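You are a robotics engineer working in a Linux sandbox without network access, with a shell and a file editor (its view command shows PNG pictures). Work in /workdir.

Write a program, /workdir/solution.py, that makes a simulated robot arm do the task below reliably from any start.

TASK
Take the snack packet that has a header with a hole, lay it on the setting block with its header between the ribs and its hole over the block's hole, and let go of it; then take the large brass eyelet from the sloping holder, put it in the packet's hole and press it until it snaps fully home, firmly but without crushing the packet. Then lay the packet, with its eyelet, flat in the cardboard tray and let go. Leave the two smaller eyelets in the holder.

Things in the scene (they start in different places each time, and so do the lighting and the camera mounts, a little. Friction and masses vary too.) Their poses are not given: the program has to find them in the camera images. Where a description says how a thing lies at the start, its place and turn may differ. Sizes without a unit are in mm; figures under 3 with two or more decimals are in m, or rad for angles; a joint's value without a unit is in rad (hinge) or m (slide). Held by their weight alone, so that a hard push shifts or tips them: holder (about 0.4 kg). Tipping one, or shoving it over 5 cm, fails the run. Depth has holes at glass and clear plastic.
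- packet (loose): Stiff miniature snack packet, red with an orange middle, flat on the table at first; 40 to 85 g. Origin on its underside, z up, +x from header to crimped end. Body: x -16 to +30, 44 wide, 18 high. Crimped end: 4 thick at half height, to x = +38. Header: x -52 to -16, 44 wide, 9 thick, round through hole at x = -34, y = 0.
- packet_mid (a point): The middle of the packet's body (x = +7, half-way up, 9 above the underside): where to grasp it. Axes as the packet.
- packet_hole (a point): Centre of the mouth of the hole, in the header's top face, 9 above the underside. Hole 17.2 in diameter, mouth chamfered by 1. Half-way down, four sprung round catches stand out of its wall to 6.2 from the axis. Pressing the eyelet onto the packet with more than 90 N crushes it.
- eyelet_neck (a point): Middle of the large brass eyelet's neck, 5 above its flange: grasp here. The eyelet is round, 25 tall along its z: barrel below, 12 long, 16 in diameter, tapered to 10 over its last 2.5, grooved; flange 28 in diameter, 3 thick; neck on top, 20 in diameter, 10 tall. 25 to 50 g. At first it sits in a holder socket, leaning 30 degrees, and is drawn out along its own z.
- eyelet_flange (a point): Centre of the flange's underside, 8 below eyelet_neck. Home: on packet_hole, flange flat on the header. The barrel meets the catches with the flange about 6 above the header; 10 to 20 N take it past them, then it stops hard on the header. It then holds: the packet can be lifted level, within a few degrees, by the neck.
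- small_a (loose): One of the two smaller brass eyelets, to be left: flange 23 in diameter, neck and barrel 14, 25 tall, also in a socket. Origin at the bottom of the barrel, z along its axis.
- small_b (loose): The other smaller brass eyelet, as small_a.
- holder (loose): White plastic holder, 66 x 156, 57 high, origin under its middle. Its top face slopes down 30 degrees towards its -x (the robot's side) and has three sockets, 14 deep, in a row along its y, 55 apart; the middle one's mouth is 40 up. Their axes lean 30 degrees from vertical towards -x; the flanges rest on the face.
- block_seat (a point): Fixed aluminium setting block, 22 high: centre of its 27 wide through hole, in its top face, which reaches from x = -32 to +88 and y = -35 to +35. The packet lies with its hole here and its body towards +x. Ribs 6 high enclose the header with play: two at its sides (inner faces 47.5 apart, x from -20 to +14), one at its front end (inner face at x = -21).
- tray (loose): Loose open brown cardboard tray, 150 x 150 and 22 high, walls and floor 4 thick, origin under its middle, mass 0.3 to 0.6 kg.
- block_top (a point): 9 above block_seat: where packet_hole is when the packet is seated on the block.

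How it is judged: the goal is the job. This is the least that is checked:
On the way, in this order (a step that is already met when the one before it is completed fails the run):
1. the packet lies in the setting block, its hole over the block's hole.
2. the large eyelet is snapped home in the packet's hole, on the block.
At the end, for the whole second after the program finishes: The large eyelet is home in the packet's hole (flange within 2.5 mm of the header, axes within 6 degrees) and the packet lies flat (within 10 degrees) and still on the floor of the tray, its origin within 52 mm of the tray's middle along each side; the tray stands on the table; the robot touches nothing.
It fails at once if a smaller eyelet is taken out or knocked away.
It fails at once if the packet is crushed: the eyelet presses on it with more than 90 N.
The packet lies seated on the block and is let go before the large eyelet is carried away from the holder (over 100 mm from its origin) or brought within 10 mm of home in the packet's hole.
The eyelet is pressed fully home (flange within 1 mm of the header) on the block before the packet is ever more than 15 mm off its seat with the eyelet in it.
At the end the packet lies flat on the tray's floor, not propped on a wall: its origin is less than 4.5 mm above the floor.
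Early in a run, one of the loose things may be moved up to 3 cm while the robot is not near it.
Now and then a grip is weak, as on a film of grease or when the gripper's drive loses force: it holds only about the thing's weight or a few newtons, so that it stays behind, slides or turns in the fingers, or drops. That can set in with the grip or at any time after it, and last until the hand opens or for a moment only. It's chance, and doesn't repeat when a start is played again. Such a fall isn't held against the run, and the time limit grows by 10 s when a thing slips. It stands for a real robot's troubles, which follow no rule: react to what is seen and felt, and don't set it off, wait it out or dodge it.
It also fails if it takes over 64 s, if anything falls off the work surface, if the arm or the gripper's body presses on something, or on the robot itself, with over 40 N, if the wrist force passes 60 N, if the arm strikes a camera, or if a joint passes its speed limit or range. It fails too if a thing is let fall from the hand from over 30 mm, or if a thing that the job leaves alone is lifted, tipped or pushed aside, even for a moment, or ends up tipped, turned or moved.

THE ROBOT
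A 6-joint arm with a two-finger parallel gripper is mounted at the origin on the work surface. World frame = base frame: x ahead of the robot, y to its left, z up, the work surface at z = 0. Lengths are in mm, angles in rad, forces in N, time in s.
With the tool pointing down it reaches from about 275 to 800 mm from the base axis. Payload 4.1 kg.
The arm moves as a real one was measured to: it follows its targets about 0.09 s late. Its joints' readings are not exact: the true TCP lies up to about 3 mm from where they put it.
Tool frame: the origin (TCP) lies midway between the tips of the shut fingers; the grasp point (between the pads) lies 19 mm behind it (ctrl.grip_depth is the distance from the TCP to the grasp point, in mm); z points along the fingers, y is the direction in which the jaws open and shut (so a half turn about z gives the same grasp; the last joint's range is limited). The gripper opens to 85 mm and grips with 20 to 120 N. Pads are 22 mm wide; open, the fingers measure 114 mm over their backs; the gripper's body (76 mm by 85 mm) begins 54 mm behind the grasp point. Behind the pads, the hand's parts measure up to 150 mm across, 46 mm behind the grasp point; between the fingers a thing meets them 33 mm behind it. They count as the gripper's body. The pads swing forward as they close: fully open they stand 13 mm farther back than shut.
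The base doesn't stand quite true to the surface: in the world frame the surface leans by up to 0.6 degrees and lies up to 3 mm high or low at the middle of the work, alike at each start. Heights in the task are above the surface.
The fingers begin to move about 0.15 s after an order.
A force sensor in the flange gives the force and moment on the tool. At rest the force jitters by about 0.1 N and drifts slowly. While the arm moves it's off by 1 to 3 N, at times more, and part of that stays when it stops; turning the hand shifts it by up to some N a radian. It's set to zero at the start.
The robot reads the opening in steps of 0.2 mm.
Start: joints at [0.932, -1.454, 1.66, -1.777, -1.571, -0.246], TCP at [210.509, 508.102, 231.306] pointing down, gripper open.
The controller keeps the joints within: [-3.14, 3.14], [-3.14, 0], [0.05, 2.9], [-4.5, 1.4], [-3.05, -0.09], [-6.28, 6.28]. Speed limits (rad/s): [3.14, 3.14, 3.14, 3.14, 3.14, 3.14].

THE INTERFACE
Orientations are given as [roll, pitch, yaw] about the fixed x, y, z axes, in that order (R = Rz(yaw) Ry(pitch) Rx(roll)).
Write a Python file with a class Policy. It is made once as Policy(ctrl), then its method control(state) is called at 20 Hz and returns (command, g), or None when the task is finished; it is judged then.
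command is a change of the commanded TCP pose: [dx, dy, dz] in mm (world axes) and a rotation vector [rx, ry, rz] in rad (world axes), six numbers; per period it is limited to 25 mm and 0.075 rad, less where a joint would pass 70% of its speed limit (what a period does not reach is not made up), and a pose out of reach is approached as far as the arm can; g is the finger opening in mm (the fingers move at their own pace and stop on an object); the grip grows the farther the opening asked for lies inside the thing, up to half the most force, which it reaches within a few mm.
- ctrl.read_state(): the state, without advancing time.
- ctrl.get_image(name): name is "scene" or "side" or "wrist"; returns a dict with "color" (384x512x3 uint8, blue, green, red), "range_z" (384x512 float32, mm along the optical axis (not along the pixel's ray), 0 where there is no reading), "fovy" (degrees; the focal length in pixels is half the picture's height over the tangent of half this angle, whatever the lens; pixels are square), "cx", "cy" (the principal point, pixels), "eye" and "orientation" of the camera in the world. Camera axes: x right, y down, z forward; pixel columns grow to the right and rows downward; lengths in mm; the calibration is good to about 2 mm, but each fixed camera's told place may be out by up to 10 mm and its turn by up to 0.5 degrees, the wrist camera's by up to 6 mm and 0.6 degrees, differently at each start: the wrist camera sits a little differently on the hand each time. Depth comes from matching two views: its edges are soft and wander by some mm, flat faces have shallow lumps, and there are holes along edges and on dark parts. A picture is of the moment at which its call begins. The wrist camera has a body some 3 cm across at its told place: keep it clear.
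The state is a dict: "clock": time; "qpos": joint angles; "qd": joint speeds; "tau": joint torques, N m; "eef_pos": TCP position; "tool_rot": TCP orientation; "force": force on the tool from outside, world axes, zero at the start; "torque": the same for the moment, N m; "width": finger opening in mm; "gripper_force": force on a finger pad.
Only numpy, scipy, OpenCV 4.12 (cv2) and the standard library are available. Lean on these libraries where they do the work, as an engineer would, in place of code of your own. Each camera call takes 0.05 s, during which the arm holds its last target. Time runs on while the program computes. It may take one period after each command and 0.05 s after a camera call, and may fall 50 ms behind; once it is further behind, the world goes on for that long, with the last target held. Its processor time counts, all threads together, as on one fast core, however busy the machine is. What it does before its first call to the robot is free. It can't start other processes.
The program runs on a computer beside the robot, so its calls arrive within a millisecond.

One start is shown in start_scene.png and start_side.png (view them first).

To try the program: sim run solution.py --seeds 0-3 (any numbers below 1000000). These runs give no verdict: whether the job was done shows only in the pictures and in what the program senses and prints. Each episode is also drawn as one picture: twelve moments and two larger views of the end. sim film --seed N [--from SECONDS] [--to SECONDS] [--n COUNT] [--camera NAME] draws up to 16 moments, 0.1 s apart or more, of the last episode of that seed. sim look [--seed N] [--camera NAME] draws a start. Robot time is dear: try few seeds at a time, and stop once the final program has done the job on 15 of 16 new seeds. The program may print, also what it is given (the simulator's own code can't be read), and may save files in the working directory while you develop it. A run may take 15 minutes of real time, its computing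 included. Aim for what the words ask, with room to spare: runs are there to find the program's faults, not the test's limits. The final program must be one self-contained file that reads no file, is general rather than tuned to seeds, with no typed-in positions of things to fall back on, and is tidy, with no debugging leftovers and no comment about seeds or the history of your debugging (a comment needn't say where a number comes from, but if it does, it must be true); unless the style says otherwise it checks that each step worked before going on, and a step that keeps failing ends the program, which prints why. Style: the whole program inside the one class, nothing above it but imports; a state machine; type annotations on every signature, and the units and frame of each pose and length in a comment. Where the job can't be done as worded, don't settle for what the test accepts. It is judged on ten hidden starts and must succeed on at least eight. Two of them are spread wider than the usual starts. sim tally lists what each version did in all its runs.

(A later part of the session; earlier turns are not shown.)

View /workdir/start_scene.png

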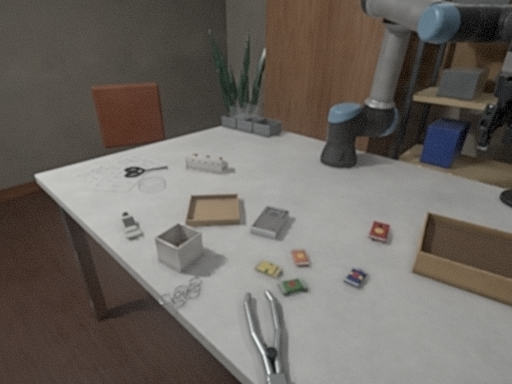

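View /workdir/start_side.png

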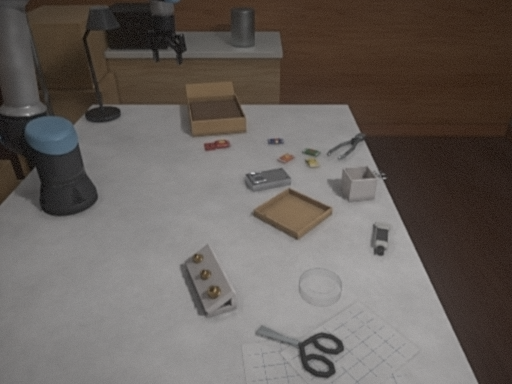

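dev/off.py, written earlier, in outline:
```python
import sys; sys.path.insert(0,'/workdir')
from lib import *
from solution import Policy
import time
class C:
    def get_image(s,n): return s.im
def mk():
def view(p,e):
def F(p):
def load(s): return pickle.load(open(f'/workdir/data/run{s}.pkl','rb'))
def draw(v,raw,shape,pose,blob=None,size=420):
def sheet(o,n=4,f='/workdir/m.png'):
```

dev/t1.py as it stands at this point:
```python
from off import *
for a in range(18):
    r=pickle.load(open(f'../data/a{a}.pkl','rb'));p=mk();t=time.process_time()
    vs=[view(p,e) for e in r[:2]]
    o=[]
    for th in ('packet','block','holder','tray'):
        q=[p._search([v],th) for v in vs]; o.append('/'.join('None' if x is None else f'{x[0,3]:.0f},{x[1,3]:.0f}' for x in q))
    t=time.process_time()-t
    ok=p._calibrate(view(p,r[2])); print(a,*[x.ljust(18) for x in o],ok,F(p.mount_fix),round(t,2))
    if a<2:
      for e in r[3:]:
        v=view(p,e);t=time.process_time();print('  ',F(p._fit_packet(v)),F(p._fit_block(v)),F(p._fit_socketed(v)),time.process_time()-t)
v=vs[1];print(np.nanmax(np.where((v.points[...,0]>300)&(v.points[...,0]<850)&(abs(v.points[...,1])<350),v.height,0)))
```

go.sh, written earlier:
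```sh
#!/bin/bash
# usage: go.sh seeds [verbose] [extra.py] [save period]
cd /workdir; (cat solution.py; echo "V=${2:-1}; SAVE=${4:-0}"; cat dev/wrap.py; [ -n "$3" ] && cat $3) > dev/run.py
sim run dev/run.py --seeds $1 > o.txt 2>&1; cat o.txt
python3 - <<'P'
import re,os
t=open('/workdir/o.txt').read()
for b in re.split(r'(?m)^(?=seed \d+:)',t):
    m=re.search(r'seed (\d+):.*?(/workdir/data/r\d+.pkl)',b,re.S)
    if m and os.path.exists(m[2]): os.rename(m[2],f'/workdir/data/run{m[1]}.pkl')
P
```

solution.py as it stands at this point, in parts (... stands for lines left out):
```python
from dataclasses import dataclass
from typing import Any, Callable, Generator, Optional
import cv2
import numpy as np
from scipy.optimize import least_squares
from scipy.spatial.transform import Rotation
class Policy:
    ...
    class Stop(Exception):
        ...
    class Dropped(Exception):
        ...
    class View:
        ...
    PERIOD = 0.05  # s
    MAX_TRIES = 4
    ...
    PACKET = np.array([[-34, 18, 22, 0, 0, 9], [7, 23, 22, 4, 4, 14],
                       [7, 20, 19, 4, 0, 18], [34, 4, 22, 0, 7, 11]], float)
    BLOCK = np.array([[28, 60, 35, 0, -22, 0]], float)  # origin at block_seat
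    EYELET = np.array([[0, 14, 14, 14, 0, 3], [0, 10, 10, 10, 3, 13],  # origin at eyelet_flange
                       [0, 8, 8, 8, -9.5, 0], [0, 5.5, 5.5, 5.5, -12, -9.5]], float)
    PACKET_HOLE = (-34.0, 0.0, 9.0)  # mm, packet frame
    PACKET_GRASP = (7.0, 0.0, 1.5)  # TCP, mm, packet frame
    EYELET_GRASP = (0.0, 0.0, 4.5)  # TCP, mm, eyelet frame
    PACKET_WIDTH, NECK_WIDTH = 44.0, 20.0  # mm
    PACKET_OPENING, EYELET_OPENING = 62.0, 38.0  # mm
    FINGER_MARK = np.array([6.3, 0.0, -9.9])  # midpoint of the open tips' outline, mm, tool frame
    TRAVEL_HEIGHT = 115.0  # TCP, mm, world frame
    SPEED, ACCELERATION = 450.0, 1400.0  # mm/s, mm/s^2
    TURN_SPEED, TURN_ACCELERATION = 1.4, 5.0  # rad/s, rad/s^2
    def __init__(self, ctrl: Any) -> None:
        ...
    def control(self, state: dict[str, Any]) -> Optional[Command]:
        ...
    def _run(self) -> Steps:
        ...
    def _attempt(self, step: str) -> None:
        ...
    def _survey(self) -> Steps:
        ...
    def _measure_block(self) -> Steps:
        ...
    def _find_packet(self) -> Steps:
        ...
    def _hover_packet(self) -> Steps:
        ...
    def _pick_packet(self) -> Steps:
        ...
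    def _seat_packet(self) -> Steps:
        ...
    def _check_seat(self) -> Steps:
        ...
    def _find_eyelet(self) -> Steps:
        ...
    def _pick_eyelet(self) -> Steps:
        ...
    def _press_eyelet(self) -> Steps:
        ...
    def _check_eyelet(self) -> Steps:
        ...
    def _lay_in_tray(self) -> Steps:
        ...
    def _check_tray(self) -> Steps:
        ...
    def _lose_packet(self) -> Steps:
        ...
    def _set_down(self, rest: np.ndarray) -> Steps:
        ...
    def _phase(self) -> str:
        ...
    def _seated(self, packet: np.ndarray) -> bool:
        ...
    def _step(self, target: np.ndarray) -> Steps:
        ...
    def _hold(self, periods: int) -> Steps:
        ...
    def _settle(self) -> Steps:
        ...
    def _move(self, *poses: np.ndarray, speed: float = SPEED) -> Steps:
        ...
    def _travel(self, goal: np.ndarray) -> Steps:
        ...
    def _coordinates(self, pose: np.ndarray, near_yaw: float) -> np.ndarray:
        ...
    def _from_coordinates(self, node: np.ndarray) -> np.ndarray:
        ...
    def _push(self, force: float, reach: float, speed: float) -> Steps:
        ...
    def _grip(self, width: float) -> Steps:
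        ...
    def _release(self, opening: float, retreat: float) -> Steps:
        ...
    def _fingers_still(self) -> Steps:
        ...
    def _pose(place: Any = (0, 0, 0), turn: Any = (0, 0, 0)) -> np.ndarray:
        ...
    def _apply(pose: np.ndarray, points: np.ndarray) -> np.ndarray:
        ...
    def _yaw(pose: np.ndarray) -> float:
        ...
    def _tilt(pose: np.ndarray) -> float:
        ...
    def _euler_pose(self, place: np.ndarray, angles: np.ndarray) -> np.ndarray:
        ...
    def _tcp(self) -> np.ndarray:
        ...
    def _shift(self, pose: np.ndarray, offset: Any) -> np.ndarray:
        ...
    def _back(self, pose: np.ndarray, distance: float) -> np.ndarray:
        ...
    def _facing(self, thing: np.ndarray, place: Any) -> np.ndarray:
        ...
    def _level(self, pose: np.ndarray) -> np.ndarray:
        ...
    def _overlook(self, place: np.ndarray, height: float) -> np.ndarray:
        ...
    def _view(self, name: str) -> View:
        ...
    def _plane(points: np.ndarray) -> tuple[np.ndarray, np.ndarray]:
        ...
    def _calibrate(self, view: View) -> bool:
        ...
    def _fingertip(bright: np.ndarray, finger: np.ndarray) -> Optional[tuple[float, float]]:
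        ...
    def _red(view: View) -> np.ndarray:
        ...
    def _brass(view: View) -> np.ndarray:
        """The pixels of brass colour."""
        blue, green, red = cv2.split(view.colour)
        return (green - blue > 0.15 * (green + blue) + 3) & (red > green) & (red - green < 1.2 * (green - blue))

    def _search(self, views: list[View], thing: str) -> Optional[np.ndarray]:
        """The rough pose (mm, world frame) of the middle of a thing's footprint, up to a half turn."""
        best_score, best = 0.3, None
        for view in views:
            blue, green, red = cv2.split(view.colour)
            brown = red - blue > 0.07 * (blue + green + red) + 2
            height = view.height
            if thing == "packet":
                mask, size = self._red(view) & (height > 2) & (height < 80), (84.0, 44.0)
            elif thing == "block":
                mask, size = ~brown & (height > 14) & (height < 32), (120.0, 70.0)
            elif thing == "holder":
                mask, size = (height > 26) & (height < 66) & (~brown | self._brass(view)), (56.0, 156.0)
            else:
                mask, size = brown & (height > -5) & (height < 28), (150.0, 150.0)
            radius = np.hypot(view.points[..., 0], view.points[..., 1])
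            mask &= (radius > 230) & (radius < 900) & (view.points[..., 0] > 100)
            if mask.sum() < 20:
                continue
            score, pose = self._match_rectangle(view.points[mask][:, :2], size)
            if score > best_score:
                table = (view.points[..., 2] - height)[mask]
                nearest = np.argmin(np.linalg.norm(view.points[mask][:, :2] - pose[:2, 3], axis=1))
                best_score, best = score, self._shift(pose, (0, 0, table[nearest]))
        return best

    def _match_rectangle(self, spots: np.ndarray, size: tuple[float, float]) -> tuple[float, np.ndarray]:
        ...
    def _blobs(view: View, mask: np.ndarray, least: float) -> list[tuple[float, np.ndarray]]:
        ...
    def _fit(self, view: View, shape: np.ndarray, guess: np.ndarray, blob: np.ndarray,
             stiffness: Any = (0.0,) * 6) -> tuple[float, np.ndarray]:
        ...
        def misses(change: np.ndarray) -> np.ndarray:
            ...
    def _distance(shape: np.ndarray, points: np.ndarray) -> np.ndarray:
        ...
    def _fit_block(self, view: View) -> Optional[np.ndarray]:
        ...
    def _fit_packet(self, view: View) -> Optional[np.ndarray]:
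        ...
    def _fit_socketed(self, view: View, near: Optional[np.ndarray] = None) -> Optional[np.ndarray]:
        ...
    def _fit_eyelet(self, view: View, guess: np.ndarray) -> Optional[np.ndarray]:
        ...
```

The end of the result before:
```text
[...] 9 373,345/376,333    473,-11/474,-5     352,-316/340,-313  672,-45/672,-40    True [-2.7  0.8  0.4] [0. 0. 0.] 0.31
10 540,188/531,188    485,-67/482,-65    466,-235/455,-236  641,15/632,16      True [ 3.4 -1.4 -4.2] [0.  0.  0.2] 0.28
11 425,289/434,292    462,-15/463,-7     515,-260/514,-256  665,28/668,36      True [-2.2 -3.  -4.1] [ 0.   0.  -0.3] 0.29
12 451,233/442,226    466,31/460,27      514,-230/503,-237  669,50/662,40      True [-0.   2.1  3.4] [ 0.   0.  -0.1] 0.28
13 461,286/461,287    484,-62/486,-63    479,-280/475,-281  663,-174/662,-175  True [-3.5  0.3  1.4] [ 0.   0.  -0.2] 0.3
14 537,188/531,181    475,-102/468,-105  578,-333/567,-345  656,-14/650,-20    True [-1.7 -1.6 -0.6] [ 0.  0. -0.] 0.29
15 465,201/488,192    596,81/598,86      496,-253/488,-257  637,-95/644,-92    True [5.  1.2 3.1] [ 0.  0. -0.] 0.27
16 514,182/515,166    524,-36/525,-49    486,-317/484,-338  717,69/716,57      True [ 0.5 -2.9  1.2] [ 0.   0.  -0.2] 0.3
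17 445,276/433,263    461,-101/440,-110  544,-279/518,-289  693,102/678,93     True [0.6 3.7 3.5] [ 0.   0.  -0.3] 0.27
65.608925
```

```bash
cd /workdir/dev; cat > t2.py <<'E'
from off import *
o=[]
for a in range(2):
    r=pickle.load(open(f'../data/a{a}.pkl','rb'));p=mk();p._calibrate(view(p,r[2]))
    f0=p._fit
    def f(v,sh,g,b,*k):
        sc,po=f0(v,sh,g,b,*k);print(sc,F(g),F(po));o.append(draw(v,p.ctrl.im['color'],sh,po,b));return sc,po
    p._fit=f
    v=view(p,r[5]);print([a for a,b in p._blobs(v,p._brass(v),50)]);p._fit_socketed(v)
    v=view(p,r[3]);p._fit_packet(v)
    v=view(p,r[4]);p._fit_block(v)
sheet(o)
E
OMP_NUM_THREADS=1 python3 t2.py
```

View /workdir/m.png

```text
[310.5906885916218, 225.95703903236992, 205.99222245041383]
0.5695652173913044 [ 519.5 -219.3   40.7] [ -0.  -29.7 -20.3] [ 522.2 -215.2   40.6] [  0.  -29.7 -20.3]
0.5086705202312138 [456.2 310.3   2.4] [ -3.2   9.6 152.3] [455.1 310.9   1.6] [ -2.4  14.8 153. ]
0.9017341040462428 [470.  303.2   3.4] [  3.1   1.8 -27.1] [468.4 303.9   3.6] [ -0.1   0.7 -25.9]
0.8238482384823849 [416.6 -98.8  20.5] [  0.   0. -15.] [416.3 -99.2  21. ] [  1.1   0.4 -13.8]
[]
0.5935828877005348 [533.6 275.7   2.2] [ -1.1   9.3 101.4] [533.8 273.4   1.4] [ -1.1  14.9 101.4]
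0.9491978609625669 [536.7 260.6   3.1] [  1.1   2.2 -78.4] [536.2 261.1   3.1] [  0.8   1.1 -78.4]
0.8275 [547.7 111.6  24.6] [ 0.   0.  22.5] [551.2 113.   24.9] [-0.   0.  24.3]
```

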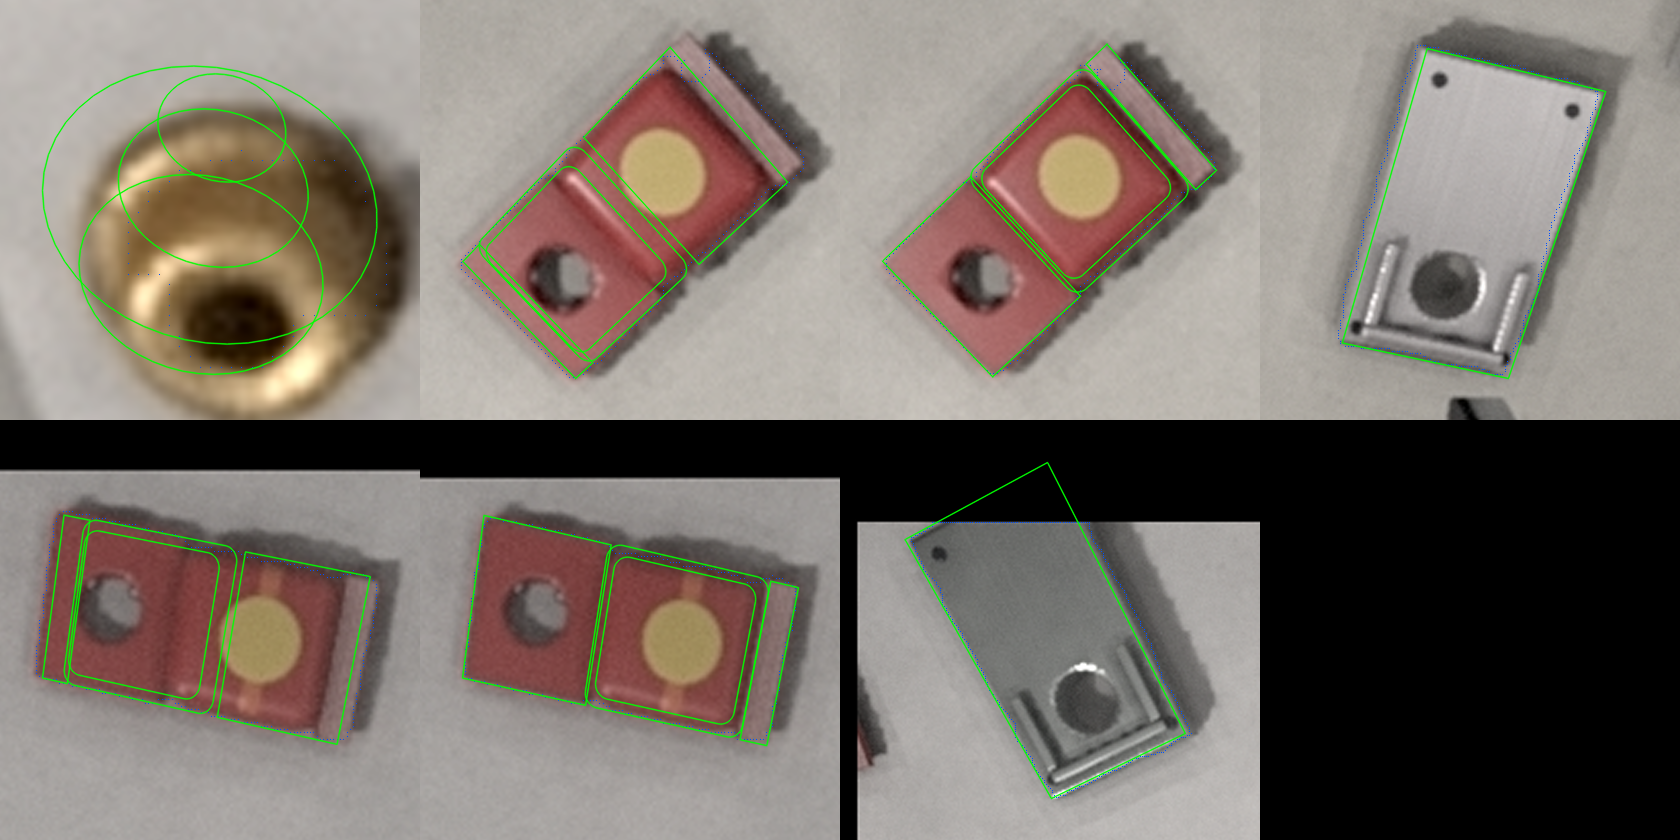

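```bash
cd /workdir/dev; cat > t3.py <<'E'
from off import *
for a,(u,v_) in ((0,(168,125)),(1,(167,75))):
    r=pickle.load(open(f'../data/a{a}.pkl','rb'));p=mk();p._calibrate(view(p,r[2]));print(p.white)
    v=view(p,r[5]);print(v.colour[v_-5,u-22:u+22:2].round().T);print(v.colour[v_-22:v_+22:2,u].round().T)
r=pickle.load(open(f'../data/a0.pkl','rb'));v=view(p,r[3]);print(v.colour[60,350],v.colour[94,151],v.colour[120,105])
E
OMP_NUM_THREADS=1 python3 t3.py
```

```text
{'wrist': array([1.04, 1.  , 0.97], dtype=float32)}
[[140. 139. 136. 114.  94.  81.  55.  43.  45.  52.  56.  55.  50.  47.  41.  40.  33.  23.  24.  54.  87. 121.]
 [138. 138. 137. 122. 113. 108.  84.  72.  74.  81.  85.  83.  77.  72.  64.  60.  50.  38.  35.  59.  88. 119.]
 [139. 138. 138. 129. 127. 126. 105.  94.  96. 103. 105. 102.  96.  89.  80.  75.  63.  50.  45.  65.  91. 120.]]
[[141. 136. 124.  82.  61.  62.  45.  43.  47.  69.  82.  55.   8.   3.   1.   9.  74. 102.  85. 120. 135. 141.]
 [138. 134. 126.  92.  81.  87.  71.  69.  74.  97. 110.  78.  24.  14.  13.  30. 101. 128. 102. 125. 135. 139.]
 [138. 135. 128.  99.  95. 104.  89.  88.  94. 116. 128.  94.  37.  26.  25.  44. 118. 144. 113. 129. 136. 140.]]
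{'wrist': array([1.02, 1.  , 0.98], dtype=float32)}
[[107. 105. 101.  99.  84.  54.  59.  56.  50.  38.  36.  36.  37.  35.  39.  41.  39.  45.  76.  89.  91.  92.]
 [111. 109. 105. 103.  91.  65.  75.  74.  67.  53.  50.  49.  50.  48.  51.  53.  49.  54.  82.  93.  95.  96.]
 [109. 107. 103. 102.  93.  74.  89.  90.  82.  68.  65.  64.  64.  61.  63.  65.  59.  60.  84.  93.  94.  95.]]
[[102. 102.  96.  90.  66.  49.  50.  44.  36.  40.  57.  50.  40.  38.  37.  38.  48.  62.  80.  90.  97. 102.]
 [106. 106. 100.  95.  74.  60.  65.  57.  49.  53.  71.  62.  51.  48.  48.  50.  62.  73.  87.  95. 102. 106.]
 [105. 104.  99.  95.  78.  70.  78.  72.  64.  68.  84.  73.  60.  57.  58.  61.  74.  82.  91.  95. 101. 105.]]
[ 76.23  94.79 117.57] [ 90.85 133.39 146.  ] [ 87.36  87.16 128.67]
```

```bash
cd /workdir; python3 - <<'E'
s=open('solution.py').read()
s=s.replace('''        """The pixels of brass colour."""
        blue, green, red = cv2.split(view.colour)
        return (green - blue > 0.15 * (green + blue) + 3) & (red > green) & (red - green < 1.2 * (green - blue))
''','''        """The pixels of brass colour, cut at half the nearby strength."""
        blue, green, red = cv2.split(view.colour)
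        strength = (green - blue) / (green + blue + 40)
        return (strength > 0.045) & (strength > 0.45 * cv2.dilate(strength, np.ones((5, 5)))) & (red > green)
''').replace("(height > 26) & (height < 66) & (~brown | self._brass(view))","(height > 26) & (height < 66) & ~brown")
open('solution.py','w').write(s)
E
cd dev; OMP_NUM_THREADS=1 python3 t2.py;OMP_NUM_THREADS=1 python3 t1.py | cut -c1-85; cd ..; dev/go.sh 0 1 "" 100; cd dev; python3 off.py 0
```

View /workdir/m.png

```text
[560.2187321775253, 364.48468364710146, 363.69721893518243]
0.8683274021352313 [ 519.1 -216.8   39.9] [  0.  -29.9 -20.7] [ 517.3 -214.8   38.4] [ -0.  -29.9 -20.7]
0.5086705202312138 [456.2 310.3   2.4] [ -3.2   9.6 152.3] [455.1 310.9   1.6] [ -2.4  14.8 153. ]
0.9017341040462428 [470.  303.2   3.4] [  3.1   1.8 -27.1] [468.4 303.9   3.6] [ -0.1   0.7 -25.9]
0.8238482384823849 [416.6 -98.8  20.5] [  0.   0. -15.] [416.3 -99.2  21. ] [  1.1   0.4 -13.8]
[11291.048469259813, 460.2366754158797, 439.26316126221093, 198.58346342560128]
0.592 [ 556.2 -294.4   38.3] [  0.  -30.3   7.4] [ 552.3 -294.4   36. ] [  0.  -30.3   7.4]
0.5935828877005348 [533.6 275.7   2.2] [ -1.1   9.3 101.4] [533.8 273.4   1.4] [ -1.1  14.9 101.4]
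0.9491978609625669 [536.7 260.6   3.1] [  1.1   2.2 -78.4] [536.2 261.1   3.1] [  0.8   1.1 -78.4]
0.8275 [547.7 111.6  24.6] [ 0.   0.  22.5] [551.2 113.   24.9] [-0.   0.  24.3]
0 457,303/459,298    436,-106/440,-110  502,-265/500,-279  562,138/568,134    True [-
   [468.4 303.9   3.6] [ -0.1   0.7 -25.9] None None 0.10862016399999996
   None [416.3 -99.2  21. ] [  0.    0.  -13.8] [ 516.7 -214.9   36. ] [ -0.  -29.2 -
   None [416.9 -98.9  23. ] [ 0.   0.  -8.9] [ 517.3 -214.8   38.4] [ -0.  -29.9 -20.
1 542,265/539,274    581,114/582,119    572,-298/566,-299  640,-100/639,-100  True [ 
   [536.2 261.1   3.1] [  0.8   1.1 -78.4] [551.5 111.6  24.5] [ 0.   0.  23.9] None 
   None [551.2 113.   24.9] [ 0.   0.  24.3] [ 549.  -243.    36.7] [ -0.  -30.1   6.
   None None None 0.05532851000000005
2 425,227/453,208    515,-124/527,-127  526,-351/541,-357  596,59/605,58      True [-
3 505,282/513,289    492,-88/495,-79    579,-297/579,-303  645,28/650,34      True [-
4 472,244/468,237    494,-6/493,-7      511,-258/502,-264  667,3/665,-4       True [-
5 503,179/496,182    536,59/530,63      466,-235/450,-232  622,-155/610,-150  True [-
6 510,263/520,273    489,-10/485,-6     288,498/496,-284   681,-46/678,-41    True [-
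7 448,371/452,353    494,-77/501,-82    453,-343/453,-347  664,144/665,142    True [1
8 563,362/555,351    469,43/456,36      509,-324/490,-338  585,-72/575,-85    True [ 
9 373,345/376,333    473,-11/474,-5     352,-316/340,-313  672,-45/672,-40    True [-
10 540,188/531,188    485,-67/482,-65    466,-235/455,-236  641,15/632,16      True [
11 425,289/434,292    462,-15/463,-7     515,-260/514,-256  665,28/668,36      True [
12 451,233/442,226    466,31/460,27      514,-230/503,-237  669,50/662,40      True [
13 461,286/461,287    484,-62/486,-63    479,-280/475,-281  663,-174/662,-175  True [
14 537,188/531,181    475,-102/468,-105  578,-333/567,-345  656,-14/650,-20    True [
15 465,201/488,192    596,81/598,86      496,-253/488,-257  637,-95/644,-92    True [
16 514,182/515,166    524,-36/525,-49    486,-317/484,-338  717,69/716,57      True [
17 445,276/433,263    461,-101/440,-110  544,-279/520,-289  693,102/678,93     True [
65.608925
seed 0: ran (25.37 s, 0.27 s of it while the program computed)
  peaks (forces smoothed over 0.04 s; joint_speed as a share of its limit): {'wrist_N': 7.09, 'joint_speed': 0.7}
  printed:
    /workdir/data/r1824855094.pkl
      0.0 _survey
      0.0     _search packet #1 [] [457.  303.1  10.5] [  0.    0.  157.5]  0.04s
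      0.0     _search block #1 [] [ 436.4 -105.9    4.2] [  0.   0. 165.]  0.11s
      0.0     _search holder #1 [] [ 499.1 -276.3   -2. ] [  0.    0.  157.5]  0.12s
      0.0     _search tray #1 [] [562.  138.5   7.2] [ 0.   0.  22.5]  0.04s
      0.4 _measure_block
      3.0     _search block #3 [] [ 446.4 -109.    -0.4] [  0.   0. 165.]  0.02s
      3.0     _fit_block  #3 [0.89] [ 418.3 -101.8   21.9] [  0.    0.  -13.7]  | tool [45.6 -8.7 79.3] [-180.    -0.   178.7] 0.05s
      3.0 _find_packet
      4.5     _fit_packet  #4 [0.59, 0.93] [481.  314.3   3.1] [ -0.1  -0.  -25.7]  | tool [  9.8  27.  131.9] [ 179.9   -0.  -169.3] 0.04s
      4.5 _hover_packet
      5.5     _fit_packet  #5 [0.52, 0.88] [481.2 315.    3.3] [  0.5   0.5 -25.4]  | tool [ 7.1  0.7 51.4] [-179.5   -0.5  179.7] 0.06s
      5.5 _pick_packet
      6.8 _seat_packet
      8.8     _fit_packet  #6 [0.48, 0.95] [ 451.6 -109.7   43.6] [  0.    0.1 -14. ]  | tool [ 7.  -0.1  2.1] [-179.5   -0.7 -179.7] | blk [ 0.2  0.3 21.8] [ 0.   0.1 -0.3] 0.06s
      9.3 _push
     12.0 _check_seat
     12.1     _fit_packet  #7 [0.48, 0.93] [ 451.2 -110.1   21.5] [ -0.1   0.2 -13.6]  | tool [ 7.3 -0.3 51.9] [-179.6   -1.  -179.9] | blk [-0.1 -0.3 -0.3] [-0.1  0.2  0.1] 0.05s
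     12.1 _find_eyelet
     13.3     _fit_socketed  #8 [0.9] [ 518.2 -218.5   37.6] [ -0.  -30.  -21.8]  | tool [ 25.   70.8 152.3] [-180.    30.  -171.6] 0.02s
     13.3 _pick_eyelet
     14.7     _fit_socketed  #9 [0.91] [ 518.6 -218.5   39. ] [  0.  -29.9 -21.8]  | tool [-0.9  0.1 48.5] [-180.    -0.1 -180. ] 0.02s
     16.9 _pick_eyelet
     17.1     _fit_socketed  #10 [0.92] [ 518.7 -219.    39. ] [  0.  -30.1 -22. ]  | tool [-0.2 -0.4 49.7] [ 179.9    0.2 -179.9] 0.02s
     19.3 _pick_eyelet
     19.5     _fit_socketed  #11 [0.91] [ 518.8 -219.6   39.1] [  0.  -29.9 -22.1]  | tool [-0.2 -0.4 49.7] [ 179.9   -0.1 -179.9] 0.02s
     21.7 _pick_eyelet
     21.9     _fit_socketed  #12 [0.91] [ 519.  -220.1   39. ] [ -0.  -29.9 -22.1]  | tool [-0.2 -0.4 49.8] [-180.    -0.1  180. ] 0.02s
     24.1 _pick_eyelet
    Stopped at 24.1 s: could not pick up the eyelet in 4 tries
seed 0 drawn, picture: /workdir/pics/film_19_0.png
1 run
```

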